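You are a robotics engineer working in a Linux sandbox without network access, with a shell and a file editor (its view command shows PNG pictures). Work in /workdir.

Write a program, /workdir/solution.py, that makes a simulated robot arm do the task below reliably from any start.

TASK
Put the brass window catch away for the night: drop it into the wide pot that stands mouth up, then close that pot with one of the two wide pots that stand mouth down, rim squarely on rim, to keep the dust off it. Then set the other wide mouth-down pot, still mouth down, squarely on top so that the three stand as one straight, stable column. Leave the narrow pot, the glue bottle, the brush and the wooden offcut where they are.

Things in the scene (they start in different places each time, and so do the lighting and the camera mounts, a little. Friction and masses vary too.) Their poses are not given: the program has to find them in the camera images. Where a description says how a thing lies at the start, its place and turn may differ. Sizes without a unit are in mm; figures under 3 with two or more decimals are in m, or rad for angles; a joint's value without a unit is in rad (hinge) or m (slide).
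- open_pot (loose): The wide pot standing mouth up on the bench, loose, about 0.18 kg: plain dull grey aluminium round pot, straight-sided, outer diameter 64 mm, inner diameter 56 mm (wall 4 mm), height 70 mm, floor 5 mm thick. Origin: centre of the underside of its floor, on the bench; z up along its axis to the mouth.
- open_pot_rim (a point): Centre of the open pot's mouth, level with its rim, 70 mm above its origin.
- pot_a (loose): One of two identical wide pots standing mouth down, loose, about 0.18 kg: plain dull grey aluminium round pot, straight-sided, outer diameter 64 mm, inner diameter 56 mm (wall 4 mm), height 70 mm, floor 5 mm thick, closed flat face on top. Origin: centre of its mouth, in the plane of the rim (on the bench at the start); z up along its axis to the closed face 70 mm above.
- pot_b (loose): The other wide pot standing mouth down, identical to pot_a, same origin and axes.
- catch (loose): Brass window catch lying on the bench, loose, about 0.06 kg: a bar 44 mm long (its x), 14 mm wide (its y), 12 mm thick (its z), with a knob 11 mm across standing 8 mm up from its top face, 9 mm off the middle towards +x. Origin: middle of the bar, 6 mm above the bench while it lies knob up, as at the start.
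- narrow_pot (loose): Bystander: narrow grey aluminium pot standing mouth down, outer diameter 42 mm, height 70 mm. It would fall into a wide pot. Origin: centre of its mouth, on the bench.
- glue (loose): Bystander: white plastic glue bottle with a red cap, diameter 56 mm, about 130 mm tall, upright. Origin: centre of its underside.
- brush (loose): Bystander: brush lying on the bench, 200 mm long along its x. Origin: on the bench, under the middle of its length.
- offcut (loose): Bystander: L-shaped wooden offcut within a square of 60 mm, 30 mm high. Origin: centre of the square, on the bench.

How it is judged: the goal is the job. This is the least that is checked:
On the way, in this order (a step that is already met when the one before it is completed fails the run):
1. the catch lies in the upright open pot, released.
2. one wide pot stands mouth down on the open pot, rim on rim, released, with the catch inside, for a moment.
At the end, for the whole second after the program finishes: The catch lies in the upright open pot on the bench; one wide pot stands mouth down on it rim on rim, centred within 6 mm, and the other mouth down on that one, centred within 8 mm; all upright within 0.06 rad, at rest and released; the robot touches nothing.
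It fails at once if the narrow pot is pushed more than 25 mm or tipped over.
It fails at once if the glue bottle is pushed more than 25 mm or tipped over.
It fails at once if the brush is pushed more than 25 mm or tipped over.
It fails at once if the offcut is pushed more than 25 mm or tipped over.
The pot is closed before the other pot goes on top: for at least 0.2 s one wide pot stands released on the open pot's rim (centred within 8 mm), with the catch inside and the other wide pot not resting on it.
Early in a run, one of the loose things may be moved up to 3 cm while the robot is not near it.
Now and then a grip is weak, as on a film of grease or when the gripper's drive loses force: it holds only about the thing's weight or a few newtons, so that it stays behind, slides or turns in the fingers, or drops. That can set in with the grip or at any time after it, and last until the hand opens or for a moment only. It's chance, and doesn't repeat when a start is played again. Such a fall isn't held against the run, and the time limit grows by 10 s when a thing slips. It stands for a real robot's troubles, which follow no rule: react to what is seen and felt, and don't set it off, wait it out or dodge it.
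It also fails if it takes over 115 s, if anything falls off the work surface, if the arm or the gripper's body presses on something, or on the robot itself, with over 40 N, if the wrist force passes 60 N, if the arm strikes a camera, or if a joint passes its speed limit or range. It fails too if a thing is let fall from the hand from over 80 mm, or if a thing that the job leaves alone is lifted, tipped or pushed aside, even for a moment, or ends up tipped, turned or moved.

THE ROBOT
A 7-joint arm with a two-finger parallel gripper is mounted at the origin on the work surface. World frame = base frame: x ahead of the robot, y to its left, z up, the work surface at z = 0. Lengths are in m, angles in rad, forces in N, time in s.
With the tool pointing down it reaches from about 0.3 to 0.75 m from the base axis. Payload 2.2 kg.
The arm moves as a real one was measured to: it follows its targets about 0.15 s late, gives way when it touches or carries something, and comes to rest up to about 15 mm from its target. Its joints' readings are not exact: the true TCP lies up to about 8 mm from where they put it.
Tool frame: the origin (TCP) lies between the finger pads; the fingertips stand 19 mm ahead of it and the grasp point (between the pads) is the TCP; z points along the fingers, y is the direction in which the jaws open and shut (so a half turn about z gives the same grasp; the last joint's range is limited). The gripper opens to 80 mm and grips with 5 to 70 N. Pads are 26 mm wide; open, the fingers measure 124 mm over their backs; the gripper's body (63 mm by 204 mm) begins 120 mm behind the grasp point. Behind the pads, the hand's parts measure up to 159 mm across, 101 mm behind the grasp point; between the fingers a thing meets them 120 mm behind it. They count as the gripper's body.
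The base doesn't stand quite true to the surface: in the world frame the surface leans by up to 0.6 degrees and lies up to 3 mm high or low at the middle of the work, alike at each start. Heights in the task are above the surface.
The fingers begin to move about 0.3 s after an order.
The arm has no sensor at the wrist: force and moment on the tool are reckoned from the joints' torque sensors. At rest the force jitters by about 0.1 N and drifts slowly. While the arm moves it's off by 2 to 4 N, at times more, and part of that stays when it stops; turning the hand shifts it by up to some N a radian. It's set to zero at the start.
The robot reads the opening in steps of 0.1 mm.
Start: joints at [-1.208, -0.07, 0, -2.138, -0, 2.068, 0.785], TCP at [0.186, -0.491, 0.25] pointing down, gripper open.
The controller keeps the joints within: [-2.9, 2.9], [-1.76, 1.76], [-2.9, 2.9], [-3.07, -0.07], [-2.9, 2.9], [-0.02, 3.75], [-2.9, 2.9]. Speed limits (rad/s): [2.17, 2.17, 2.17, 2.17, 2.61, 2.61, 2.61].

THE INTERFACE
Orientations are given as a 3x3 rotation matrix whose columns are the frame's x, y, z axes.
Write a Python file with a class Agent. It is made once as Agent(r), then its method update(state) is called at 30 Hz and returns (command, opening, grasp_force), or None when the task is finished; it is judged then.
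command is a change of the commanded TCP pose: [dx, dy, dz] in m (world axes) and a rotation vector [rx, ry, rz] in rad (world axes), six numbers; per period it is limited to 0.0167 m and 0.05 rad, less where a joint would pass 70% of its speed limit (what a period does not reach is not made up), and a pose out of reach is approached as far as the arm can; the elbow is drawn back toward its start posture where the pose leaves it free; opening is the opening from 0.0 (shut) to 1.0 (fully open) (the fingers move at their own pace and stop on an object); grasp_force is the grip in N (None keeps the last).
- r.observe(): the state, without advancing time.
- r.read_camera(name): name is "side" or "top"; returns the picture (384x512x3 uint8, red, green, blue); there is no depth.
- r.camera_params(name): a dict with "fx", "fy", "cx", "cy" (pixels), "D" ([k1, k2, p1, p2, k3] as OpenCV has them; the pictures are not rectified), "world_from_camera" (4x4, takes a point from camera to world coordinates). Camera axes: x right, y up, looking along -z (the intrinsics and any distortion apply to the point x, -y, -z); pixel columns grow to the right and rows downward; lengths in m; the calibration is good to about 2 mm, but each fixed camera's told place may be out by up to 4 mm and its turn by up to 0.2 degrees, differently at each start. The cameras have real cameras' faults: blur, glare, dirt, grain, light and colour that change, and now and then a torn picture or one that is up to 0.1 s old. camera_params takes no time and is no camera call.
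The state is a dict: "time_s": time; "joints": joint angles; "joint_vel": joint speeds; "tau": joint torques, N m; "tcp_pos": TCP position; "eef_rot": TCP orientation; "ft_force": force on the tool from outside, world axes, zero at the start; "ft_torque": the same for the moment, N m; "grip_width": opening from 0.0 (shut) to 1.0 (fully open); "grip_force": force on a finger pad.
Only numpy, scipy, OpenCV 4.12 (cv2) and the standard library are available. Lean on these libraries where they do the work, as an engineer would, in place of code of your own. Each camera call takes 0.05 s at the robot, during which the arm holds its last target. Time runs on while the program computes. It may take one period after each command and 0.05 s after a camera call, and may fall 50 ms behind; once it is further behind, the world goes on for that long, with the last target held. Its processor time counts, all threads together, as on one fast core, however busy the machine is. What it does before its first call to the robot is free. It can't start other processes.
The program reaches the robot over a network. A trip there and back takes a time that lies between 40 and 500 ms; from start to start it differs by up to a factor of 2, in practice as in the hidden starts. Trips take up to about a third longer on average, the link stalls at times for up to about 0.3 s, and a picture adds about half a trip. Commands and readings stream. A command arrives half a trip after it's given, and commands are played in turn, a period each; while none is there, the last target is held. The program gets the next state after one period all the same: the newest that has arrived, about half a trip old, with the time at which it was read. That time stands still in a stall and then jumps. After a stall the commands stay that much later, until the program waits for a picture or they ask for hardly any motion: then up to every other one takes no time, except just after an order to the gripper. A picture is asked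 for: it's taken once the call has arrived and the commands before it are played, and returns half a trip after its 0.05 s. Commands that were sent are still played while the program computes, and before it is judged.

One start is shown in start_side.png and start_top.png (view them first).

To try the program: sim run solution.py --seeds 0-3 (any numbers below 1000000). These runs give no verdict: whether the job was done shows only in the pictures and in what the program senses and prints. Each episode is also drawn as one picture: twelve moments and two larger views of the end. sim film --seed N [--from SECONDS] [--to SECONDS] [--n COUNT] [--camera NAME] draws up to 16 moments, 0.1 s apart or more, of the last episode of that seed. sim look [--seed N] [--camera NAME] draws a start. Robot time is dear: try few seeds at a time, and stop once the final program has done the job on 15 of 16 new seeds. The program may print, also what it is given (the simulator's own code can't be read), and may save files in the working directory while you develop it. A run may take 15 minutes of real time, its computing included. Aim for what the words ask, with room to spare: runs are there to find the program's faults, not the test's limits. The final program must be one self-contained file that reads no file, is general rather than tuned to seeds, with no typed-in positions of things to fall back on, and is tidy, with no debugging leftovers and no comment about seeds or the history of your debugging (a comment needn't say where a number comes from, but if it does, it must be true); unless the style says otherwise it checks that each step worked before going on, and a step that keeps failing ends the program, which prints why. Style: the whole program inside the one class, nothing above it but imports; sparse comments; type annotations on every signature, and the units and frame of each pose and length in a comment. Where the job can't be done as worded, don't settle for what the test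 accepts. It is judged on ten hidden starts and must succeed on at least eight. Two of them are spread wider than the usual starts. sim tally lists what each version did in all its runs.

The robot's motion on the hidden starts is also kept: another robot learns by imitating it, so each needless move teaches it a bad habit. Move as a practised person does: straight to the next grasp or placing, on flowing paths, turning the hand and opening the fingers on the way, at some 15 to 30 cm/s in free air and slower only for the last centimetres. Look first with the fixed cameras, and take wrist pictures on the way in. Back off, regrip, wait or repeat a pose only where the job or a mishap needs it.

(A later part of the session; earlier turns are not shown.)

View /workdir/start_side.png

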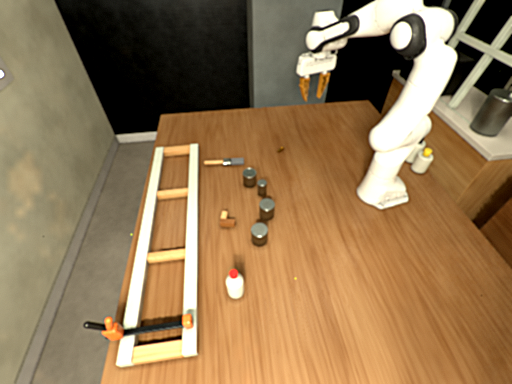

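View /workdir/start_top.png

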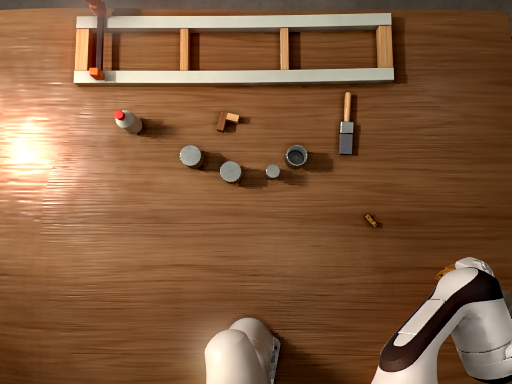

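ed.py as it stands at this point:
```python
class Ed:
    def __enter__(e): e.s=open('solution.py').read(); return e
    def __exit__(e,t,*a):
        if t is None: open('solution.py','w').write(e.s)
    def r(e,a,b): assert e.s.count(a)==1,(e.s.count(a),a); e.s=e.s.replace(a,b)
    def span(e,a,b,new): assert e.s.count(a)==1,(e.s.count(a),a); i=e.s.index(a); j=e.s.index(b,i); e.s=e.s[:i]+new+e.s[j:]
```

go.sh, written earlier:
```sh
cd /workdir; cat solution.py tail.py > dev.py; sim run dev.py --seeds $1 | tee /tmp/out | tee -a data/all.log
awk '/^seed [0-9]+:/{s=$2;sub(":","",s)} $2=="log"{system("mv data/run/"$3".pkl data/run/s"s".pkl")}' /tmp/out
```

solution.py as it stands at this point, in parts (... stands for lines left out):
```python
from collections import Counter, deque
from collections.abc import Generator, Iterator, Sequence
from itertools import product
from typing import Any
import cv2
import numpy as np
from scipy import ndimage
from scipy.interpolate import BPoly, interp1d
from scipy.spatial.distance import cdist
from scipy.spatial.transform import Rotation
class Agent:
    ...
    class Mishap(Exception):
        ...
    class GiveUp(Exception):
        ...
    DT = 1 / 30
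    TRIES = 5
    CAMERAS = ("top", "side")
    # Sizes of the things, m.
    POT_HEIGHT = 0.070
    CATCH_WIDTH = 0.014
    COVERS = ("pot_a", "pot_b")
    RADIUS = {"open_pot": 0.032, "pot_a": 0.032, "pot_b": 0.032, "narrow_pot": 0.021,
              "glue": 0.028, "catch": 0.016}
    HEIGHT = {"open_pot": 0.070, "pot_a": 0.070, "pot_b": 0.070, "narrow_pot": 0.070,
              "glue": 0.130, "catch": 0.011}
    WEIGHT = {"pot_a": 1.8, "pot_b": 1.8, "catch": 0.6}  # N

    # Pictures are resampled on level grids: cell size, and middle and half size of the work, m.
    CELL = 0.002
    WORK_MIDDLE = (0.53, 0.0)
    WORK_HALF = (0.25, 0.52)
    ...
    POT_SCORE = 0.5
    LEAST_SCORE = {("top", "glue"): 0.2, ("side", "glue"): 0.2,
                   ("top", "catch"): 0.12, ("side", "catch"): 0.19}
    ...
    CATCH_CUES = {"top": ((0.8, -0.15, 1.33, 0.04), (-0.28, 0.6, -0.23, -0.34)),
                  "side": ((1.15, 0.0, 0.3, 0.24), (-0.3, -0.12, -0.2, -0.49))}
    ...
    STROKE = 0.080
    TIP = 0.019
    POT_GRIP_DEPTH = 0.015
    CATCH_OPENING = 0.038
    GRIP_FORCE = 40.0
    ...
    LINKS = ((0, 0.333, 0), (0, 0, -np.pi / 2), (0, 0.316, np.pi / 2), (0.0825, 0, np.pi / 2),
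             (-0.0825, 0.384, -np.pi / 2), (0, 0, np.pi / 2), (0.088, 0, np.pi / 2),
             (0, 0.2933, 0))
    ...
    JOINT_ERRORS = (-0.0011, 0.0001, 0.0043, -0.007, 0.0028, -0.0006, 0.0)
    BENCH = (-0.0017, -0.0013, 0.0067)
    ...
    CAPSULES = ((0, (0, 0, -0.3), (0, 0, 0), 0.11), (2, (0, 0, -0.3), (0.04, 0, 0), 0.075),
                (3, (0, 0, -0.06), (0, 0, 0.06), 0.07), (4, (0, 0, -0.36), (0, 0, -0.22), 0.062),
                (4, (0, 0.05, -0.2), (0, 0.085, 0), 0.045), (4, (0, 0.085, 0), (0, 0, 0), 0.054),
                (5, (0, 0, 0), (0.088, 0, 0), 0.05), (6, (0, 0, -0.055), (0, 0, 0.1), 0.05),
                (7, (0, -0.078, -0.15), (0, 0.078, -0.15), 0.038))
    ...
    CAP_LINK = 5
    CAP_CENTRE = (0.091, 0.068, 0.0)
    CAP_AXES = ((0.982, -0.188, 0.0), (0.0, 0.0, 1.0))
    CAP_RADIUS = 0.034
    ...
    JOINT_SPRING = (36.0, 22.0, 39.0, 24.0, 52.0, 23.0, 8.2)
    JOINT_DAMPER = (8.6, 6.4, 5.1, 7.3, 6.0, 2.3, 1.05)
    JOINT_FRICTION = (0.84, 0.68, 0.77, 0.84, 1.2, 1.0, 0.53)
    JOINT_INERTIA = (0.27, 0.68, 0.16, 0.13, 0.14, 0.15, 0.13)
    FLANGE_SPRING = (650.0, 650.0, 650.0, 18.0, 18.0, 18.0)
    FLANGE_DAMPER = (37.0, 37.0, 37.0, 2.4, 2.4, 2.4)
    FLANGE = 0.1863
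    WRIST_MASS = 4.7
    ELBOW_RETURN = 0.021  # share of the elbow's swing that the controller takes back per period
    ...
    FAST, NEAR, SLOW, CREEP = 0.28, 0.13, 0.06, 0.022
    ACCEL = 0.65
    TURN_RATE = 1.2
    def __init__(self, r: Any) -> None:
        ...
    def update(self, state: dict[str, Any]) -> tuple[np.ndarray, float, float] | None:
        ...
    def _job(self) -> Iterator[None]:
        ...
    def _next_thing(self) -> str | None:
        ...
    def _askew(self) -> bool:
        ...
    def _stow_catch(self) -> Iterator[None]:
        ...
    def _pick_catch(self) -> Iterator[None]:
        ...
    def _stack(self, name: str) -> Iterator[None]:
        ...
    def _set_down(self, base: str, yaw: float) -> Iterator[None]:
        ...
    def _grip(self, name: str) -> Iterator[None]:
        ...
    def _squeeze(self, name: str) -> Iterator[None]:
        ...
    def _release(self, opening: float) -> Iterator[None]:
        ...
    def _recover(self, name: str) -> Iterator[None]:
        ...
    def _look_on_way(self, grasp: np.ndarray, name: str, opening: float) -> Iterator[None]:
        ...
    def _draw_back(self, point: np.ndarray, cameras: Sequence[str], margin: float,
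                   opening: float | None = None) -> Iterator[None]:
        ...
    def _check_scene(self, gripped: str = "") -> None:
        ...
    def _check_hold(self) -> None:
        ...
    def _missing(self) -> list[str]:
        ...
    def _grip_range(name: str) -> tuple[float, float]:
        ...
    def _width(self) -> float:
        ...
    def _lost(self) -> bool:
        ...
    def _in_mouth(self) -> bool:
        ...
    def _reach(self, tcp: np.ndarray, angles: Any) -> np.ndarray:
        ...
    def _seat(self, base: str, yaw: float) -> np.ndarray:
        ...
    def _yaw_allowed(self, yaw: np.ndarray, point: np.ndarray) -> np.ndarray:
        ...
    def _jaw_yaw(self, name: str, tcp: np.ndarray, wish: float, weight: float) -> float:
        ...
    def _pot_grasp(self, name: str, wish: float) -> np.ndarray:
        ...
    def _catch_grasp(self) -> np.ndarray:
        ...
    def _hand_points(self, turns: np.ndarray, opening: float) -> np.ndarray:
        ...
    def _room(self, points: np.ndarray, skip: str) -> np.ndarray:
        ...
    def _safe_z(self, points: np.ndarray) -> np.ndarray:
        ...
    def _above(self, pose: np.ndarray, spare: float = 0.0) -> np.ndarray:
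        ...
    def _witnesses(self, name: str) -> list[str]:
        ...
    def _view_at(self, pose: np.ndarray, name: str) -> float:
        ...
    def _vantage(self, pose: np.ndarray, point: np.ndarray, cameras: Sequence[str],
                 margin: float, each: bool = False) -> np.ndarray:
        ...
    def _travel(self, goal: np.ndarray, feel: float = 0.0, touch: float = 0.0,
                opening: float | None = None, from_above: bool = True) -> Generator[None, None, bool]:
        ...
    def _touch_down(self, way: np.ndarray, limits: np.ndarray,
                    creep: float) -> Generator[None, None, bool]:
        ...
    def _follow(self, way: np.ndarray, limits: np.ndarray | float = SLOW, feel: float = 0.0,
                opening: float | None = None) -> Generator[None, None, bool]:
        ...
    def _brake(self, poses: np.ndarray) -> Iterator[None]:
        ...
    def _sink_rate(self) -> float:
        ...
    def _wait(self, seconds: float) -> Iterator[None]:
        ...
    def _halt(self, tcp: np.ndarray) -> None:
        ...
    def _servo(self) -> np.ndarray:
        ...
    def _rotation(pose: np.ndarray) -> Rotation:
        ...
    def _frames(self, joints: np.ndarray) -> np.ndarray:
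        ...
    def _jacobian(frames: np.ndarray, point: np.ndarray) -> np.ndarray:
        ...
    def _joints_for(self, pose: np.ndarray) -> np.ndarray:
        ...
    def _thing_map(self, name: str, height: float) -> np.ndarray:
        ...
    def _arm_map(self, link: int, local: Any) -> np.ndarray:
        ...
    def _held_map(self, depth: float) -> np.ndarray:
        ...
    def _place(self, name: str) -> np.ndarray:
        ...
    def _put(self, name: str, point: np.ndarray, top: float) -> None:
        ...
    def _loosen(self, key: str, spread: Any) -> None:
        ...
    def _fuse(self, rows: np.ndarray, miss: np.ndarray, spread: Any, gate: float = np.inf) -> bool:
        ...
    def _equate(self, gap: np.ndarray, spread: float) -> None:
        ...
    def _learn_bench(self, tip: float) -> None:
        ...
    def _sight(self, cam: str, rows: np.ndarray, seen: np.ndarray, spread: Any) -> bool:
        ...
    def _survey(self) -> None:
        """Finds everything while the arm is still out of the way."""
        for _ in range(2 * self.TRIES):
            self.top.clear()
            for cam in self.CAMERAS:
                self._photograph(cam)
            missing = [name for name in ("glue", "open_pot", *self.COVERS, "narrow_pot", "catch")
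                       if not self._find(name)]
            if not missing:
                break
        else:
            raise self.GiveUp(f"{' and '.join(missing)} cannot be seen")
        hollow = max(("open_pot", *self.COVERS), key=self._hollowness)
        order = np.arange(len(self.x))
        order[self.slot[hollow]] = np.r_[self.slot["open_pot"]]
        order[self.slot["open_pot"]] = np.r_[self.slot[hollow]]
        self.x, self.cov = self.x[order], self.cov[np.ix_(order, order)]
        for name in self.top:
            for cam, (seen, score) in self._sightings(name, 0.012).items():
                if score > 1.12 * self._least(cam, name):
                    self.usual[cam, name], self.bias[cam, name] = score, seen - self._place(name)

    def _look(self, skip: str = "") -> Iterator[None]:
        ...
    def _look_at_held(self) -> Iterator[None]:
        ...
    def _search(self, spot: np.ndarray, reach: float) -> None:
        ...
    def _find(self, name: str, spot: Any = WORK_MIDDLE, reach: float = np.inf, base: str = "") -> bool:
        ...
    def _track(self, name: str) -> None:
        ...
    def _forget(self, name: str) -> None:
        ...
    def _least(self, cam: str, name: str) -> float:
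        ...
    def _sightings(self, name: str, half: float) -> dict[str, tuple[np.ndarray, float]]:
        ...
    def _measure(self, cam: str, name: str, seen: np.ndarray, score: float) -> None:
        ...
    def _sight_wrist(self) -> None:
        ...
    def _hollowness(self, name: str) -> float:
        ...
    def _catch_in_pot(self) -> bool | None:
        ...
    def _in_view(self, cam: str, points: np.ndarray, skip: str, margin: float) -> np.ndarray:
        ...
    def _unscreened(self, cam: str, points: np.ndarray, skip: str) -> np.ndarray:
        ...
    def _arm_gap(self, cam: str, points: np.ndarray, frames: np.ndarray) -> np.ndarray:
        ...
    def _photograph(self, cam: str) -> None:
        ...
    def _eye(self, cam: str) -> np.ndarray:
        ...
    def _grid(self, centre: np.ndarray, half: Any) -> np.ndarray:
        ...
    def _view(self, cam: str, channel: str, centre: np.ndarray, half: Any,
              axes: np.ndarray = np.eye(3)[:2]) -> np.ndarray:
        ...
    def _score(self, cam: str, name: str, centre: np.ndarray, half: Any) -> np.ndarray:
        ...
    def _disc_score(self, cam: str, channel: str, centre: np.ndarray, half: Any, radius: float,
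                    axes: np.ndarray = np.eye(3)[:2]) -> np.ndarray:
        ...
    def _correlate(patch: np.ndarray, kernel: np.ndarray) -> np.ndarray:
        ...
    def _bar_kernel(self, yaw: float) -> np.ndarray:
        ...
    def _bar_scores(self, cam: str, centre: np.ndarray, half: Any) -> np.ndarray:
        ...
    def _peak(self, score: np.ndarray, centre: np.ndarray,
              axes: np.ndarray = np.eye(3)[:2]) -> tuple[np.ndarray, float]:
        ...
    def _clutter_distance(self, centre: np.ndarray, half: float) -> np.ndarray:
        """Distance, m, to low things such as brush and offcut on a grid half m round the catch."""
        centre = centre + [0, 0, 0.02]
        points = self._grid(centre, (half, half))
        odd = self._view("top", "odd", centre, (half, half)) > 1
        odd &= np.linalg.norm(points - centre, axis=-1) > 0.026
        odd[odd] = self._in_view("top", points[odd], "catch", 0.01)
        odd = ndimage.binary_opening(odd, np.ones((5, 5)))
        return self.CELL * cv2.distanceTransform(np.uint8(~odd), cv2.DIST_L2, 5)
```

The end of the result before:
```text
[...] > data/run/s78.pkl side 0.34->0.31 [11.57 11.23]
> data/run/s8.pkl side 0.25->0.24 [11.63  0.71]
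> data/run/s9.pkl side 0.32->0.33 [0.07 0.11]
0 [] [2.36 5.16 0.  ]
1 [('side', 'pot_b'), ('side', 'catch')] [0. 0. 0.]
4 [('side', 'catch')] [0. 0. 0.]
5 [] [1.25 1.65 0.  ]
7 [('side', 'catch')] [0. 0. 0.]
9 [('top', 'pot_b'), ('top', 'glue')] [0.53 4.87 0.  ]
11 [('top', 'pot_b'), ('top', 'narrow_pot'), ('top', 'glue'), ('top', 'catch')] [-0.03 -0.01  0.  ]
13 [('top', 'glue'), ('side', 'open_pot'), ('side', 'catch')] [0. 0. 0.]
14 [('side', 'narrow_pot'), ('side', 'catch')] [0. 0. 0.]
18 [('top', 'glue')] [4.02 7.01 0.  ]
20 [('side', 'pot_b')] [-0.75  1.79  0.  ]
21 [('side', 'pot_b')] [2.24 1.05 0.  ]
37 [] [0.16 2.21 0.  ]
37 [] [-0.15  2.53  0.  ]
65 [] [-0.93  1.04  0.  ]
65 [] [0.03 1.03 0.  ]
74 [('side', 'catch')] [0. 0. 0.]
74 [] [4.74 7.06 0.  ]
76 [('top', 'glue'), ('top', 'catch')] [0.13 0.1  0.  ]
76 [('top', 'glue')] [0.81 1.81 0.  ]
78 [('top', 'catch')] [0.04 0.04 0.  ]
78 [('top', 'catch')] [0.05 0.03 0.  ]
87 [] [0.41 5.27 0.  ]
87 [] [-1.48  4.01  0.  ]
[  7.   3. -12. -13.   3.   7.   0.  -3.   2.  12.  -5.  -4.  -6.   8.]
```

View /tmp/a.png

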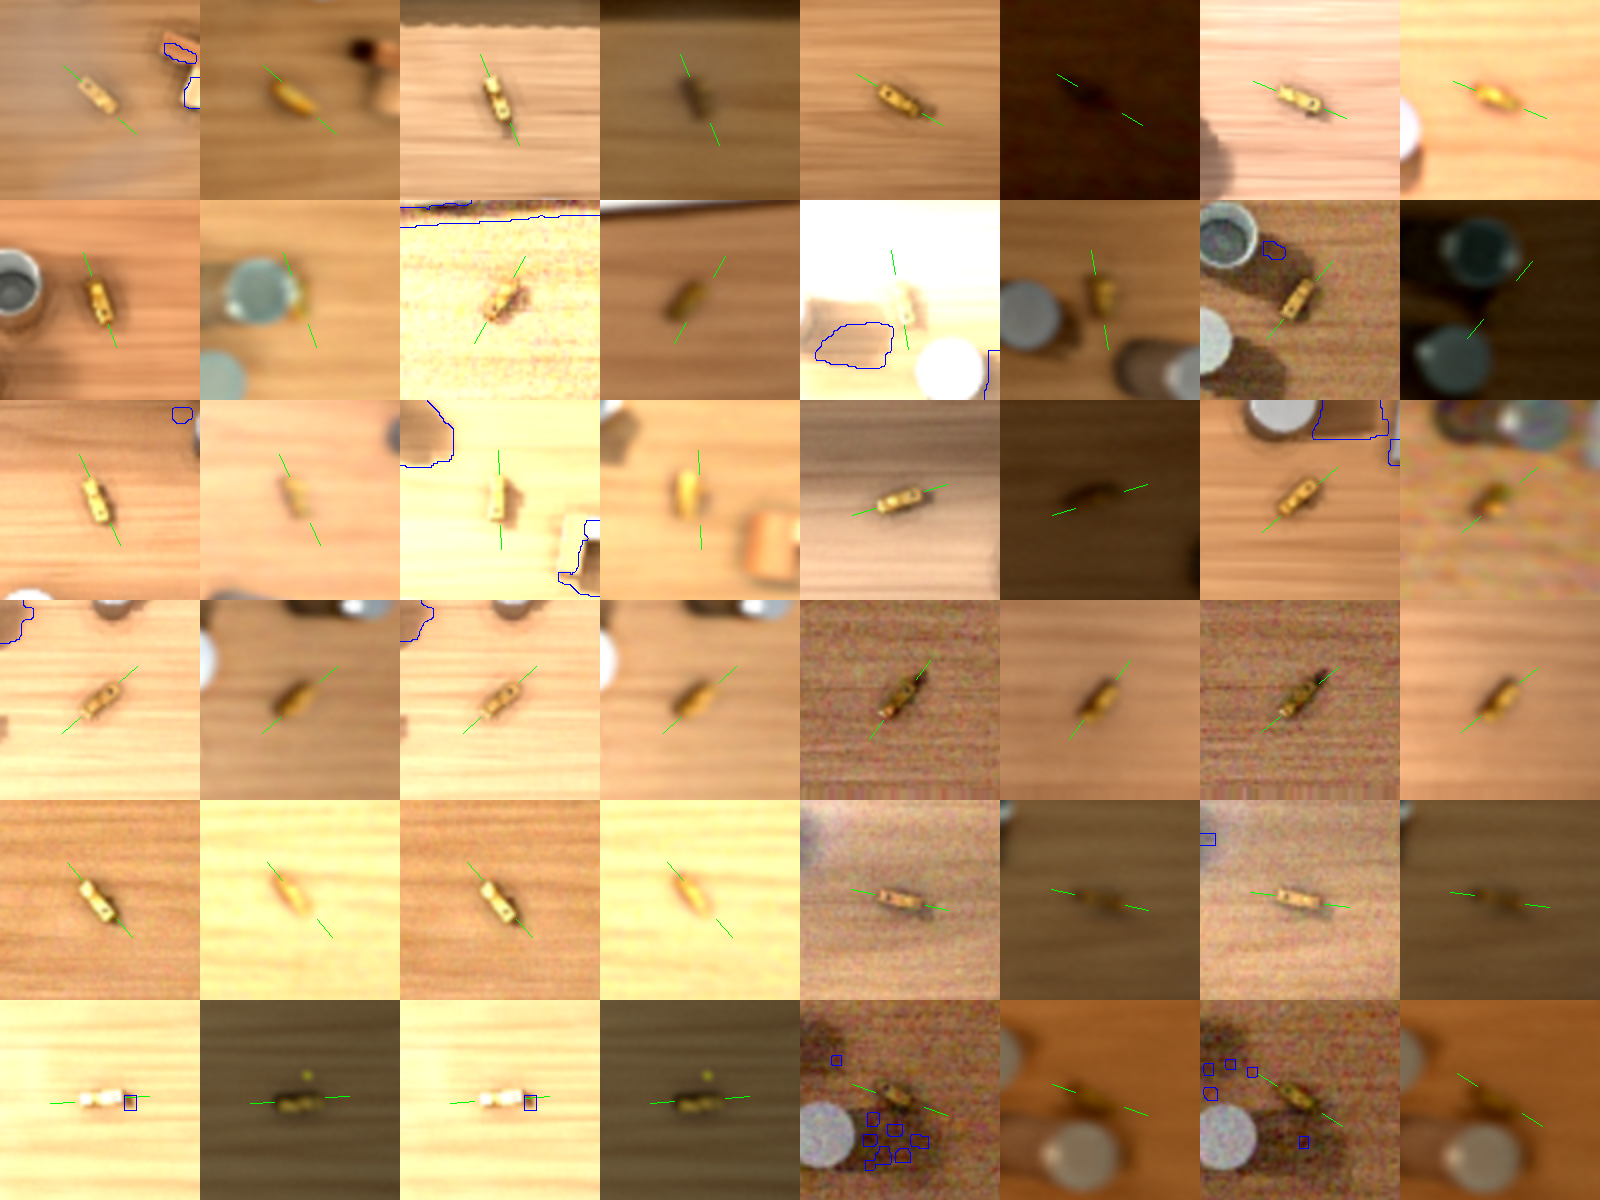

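```bash
cd /workdir; python3 - <<'E'
from ed import Ed
with Ed() as e:
    e.r('"glue": 0.130, "catch": 0.011','"glue": 0.130, "catch": 0.008')
    e.r("1.12 * self._least","1.07 * self._least")
    e.span('            "odd"','            "pale"','''            "odd": np.float32((more_green > -0.45) & ((np.maximum(more_green, more_blue - more_red) > 0.22)
                                                      | (more_red - more_green > 0.1))),
''')
    e.r('(half, half)) > 1','(half, half)) > 0.5')
    e.r("axis=-1) > 0.026","axis=-1) > 0.029")
E
cat > fault.py <<'E'

Dev = Agent
class Agent(Dev):
    n={}; fired=set()
    def _seat(s,base,yaw):
        p=super()._seat(base,yaw)
        return p
    def _look_at_held(s):
        yield from super()._look_at_held()
        k='askew%d'%len(s.column)
        if k in FAULT and k not in s.fired: s.fired.add(k); s.x[s.slot['held']]+=FAULT[k]
    def _grip(s,n):
        s.x[s.slot['held']]=0
        yield from super()._grip(n)
        if 'rim' in FAULT and 'rim' not in s.fired: s.fired.add('rim'); s.x[s.slot['open_pot']]+=FAULT['rim']
    def _stack(s,n):
        if 'pot' in FAULT and 'pot' not in s.fired: s.fired.add('pot'); s.x[s.slot[n]]+=FAULT['pot']
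        yield from super()._stack(n)
    def update(s,st):
        u=super().update(st)
        if u is None or not s.held: return u
        k='dropc' if s.held=='catch' else 'drop%d'%len(s.column); s.n[k]=s.n.get(k,0)+1
        if k in FAULT and FAULT[k]<=s.n[k]<FAULT[k]+9: return u[0],(.018 if s.held=='catch' else .067)/.08,u[2]
        return u
E
cat > gof.sh <<'E'
cd /workdir; (cat solution.py tail.py; echo "FAULT=$2"; cat fault.py) > devf.py; sim run devf.py --seeds $1 > /tmp/out; cat /tmp/out >> data/fault.log; grep -v 'sight top arm.*[0-9] $' /tmp/out
awk '/^seed [0-9]+:/{s=$2;sub(":","",s)} $2=="log"{system("mv data/run/"$3".pkl data/run/f"s".pkl")}' /tmp/out
E
bash go.sh 11; bash gof.sh 10 "dict(dropc=15,askew1=(.005,0,0),drop2=25)";  bash gof.sh 12 "dict(rim=(.012,.012),pot=(.018,0),drop1=15)"
```

```text
seed 11: ran (39.23 s, 0.68 s of it while the program computed)
  peaks (forces smoothed over 0.04 s; joint_speed as a share of its limit): {'wrist_N': 9.09, 'joint_speed': 0.4}
  printed:
    4.4   sight top arm [-0.8 -2.8] sd1.1 
    4.8   MOVED glue [-4.6 -4.6 -0.2] {'top': 0.28, 'side': 0.75}
    4.8   MOVED catch [  6.  -21.5  -0.1] {'side': 0.16}
    6.5   touch z [0.5]
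    6.5 grip catch [587.8   9.2  22.3] [ 6.8 -0.   0. ] err [-0.4 -0.3 -1.5]
    7.4   w 11.5 held [0. 0. 0.] err [ 0.4 -0.1 -1.2]
    10.3   sight top arm [-0.4 -0.3] sd0.7 
    10.7 release [ 418.4 -165.1   75.8] [6.8] err [ 0.1  0.7 -1.2] est 
    13.6 grip pot_b [568.3 153.2  57.9] [61.8 -0.  -0. ] err [ 0.  -0.2  2.9]
    14.5   MOVED glue [2.9 4.8 0. ] {'side': 0.77}
    14.5   in pot False
    Gripping again: the hold on pot_b is weak
    14.6 release [568.3 153.2  57.9] [61.8] err [ 0.3 -0.4 -1. ] est 
    16.3   w 60.0 held [ -0.3   0.  -16.9] err [ 0.4 -0.1 -1.9]
    Recovering: pot_b slipped out of the fingers
    19.2   in pot True
    21.1 grip pot_b [566.1 152.8  57.9] [64.6  0.  -0. ] err [-0.7 -0.2  3.5]
    22.0   in pot False
    22.1   w 59.9 held [  0.3   0.  -14.7] err [-0.6 -0.1  0.3]
    25.0   sight side arm [ 1.  -1.1] sd1.2 
    26.0   touch z [-0.9]
    26.0 release [ 417.6 -164.9  125.2] [74.6] err [ 0.2 -0.5  0. ] est [-0.3  0.3]
    28.6   sight top arm [0.1 1.3] sd0.9 
    29.0   COLUMN pot_b side 0.62 [0.9 0.8]
    30.8 grip pot_a [506.7 -18.9  56.4] [74.6 -0.   0. ] err [-0.4  0.8  4.7]
    31.3   sight top arm [0.4 0.5] sd0.8 
    31.6   MOVED glue [-3.3 -7.2 -0.1] {'top': 0.22, 'side': 0.86}
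    31.6   COLUMN pot_b top 0.64 [0.3 0.7]
    31.7   w 60.1 held [ -0.5   0.  -14.7] err [-0.2  0.3  0.3]
    34.1   sight side arm [-0.9 -1.5] sd1.2 
    35.1   touch z [-0.6]
    35.1 release [ 417.3 -164.9  195.3] [74.6] err [ 0.4 -0.3  0. ] est [-0.1  0.1]
    37.4   sight top arm [-1.5 -0.2] sd0.7 
    37.8   MOVED glue [3.7 7.4 0.1] {'side': 0.77}
    37.8   COLUMN pot_a top 0.45 [0.4 1.5] side 0.63 [-0.5  0.6]
    Done: the catch is shut in and the column stands.
    37.8 log 0.35317 dq [-1.7 -0.4  3.2 -5.9  3.1 -0.4  0. ] bench [-0.9 -0.7  8.1] trim [-0.1  0.1  1.3 -3.3 -0.3 -2.6]
seed 11 drawn, picture: /workdir/pics/film_34_11.png
1 run
seed 10: ran (57.24 s, 0.95 s of it while the program computed)
  peaks (forces smoothed over 0.04 s; joint_speed as a share of its limit): {'wrist_N': 10.01, 'joint_speed': 0.55}
  printed:
    5.9   touch z [1.2]
    5.9 grip catch [ 539.7 -140.9   21.1] [54.1 -0.  -0. ] err [-0.2 -0.3 -1.5]
    6.7   MOVED pot_b [-14.1  10.4   0.1] {'top': 0.52, 'side': 0.54}
    6.8   w 11.5 held [0. 0. 0.] err [ 1.1 -1.  -1.1]
    Recovering: catch slipped out of the fingers
    10.5   in pot False
    12.9   touch z [0.1]
    12.9 grip catch [ 501.1 -184.9   20.6] [39.8 -0.   0. ] err [-0.9 -0.1 -1.5]
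    13.8   w 15.9 held [0. 0. 0.] err [ 0.2 -0.9 -1.1]
    Recovering: catch slipped out of the fingers
    16.6   in pot False
    19.0   touch z [-2.2]
    19.0 grip catch [ 491.7 -191.4   20.4] [43.2 11.5  0. ] err [ 0.1 -0.  -1.5]
    19.9   w 11.0 held [0. 0. 0.] err [ 1.1 -1.7 -1.7]
    22.6 release [ 485.8 -269.5   73.8] [43.2] err [-1.   0.6 -1.3] est 
    27.0 grip pot_b [562.6 382.2  59.2] [73.2 -0.   0. ] err [ 0.3 -0.   2. ]
    27.8   in pot True
    27.9   w 60.3 held [ -1.2   0.  -16.1] err [ 0.6  0.1 -1.9]
    32.1   sight side arm [1.8 1.1] sd1.2 
    33.3   touch z [-1.1]
    33.3 release [ 483.3 -271.8  122.5] [78.2] err [-0.4  0.2  0. ] est [-0.7  1.1]
    37.3 grip pot_a [707.2  98.4  56.4] [78.2  0.   0. ] err [0.1 0.4 6.8]
    38.2   COLUMN pot_b top 0.74 [-1.1 -1.6]
    38.2   MOVED pot_b [-0.1 -2.5  0.3] {'top': 0.74}
    38.3   w 60.0 held [  0.6   0.  -15.8] err [ 0.9 -0.7 -0.8]
    Recovering: pot_a slipped out of the fingers
    42.2   COLUMN pot_b side 0.64 [ 0.7 -1.1]
    44.5   COLUMN pot_b side 0.61 [-0.4 -2. ]
    46.4 grip pot_a [ 584.  -264.3   53.7] [53.2 -0.  -0. ] err [ 0.1 -0.2  2.6]
    47.2   COLUMN pot_b
    Recovering: the fingers shut to 0 mm on pot_a
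    47.9 release [ 584.  -264.3   53.7] [53.2] err [ 0.1 -0.2 -0.6] est 
    51.0   COLUMN pot_b top 0.74 [-1.1 -1.6] side 0.61 [-0.5 -1.8]
    51.0   GONE pot_a {'top': 0.07}
    53.8   COLUMN pot_b top 0.74 [-1.  -1.6] side 0.63 [-0.5 -1.6]
    55.7   COLUMN pot_b top 0.74 [-1.  -1.6] side 0.64 [ 0.2 -0.8]
    Giving up: pot_a fell over or cannot be seen
    55.7 log 0.38177 dq [-1.6 -1.7  4.7 -7.   2.4  0.7  0. ] bench [-1.2 -1.2  8. ] trim [-0.4 -0.   0.8 -3.7  1.7 -5.1]
seed 10 drawn, picture: /workdir/pics/film_35_10.png
1 run
seed 12: ran (27.32 s, 0.64 s of it while the program computed)
  peaks (forces smoothed over 0.04 s; joint_speed as a share of its limit): {'wrist_N': 21.23, 'joint_speed': 0.35}
  printed:
    4.1   MOVED open_pot [20.5  8.3  0.1] {'top': 0.29, 'side': 0.29}
    5.4   touch z [0.4]
    5.4 grip catch [484.4 -94.5  21. ] [38.7  0.   0. ] err [-0.2 -0.3 -1.5]
    6.2   w 11.5 held [0. 0. 0.] err [ 0.8 -1.1 -1.1]
    Recovering: the catch met the pot's rim
    10.4   MOVED open_pot [-11.6 -10.8  -0.1] {'top': 0.62, 'side': 0.54}
    12.8 release [598.1 118.1  77.1] [38.7] err [ 0.   0.8 -1.1] est 
    Recovering: a finger came down on something at pot_a
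    14.6 release [456.5 224.3  89.8] [73.7] err [-1.3 -0.1  0. ] est 
    16.4   MOVED pot_a [-16.6   0.6  -0. ] {'top': 0.34, 'side': 0.48}
    16.4   in pot True
    18.2 grip pot_a [439.7 224.8  57.5] [73.7  0.  -0. ] err [-0.3  0.3 -0.3]
    18.9   in pot True
    19.0   w 61.1 held [ -0.5   0.  -15.9] err [-0.1  0.3 -1. ]
    Recovering: pot_a slipped out of the fingers
    22.3   in pot True
    24.1   in pot True
    25.9   in pot True
    Giving up: pot_a fell over or cannot be seen
    25.9 log 0.36578 dq [-0.8 -0.2  4.6 -6.2  2.7 -0.6 -0. ] bench [-1.3 -0.8  6.4] trim [-0.2 -0.6  0.2 -1.9  2.6 -1.1]
seed 12 drawn, picture: /workdir/pics/film_36_12.png
1 run
```

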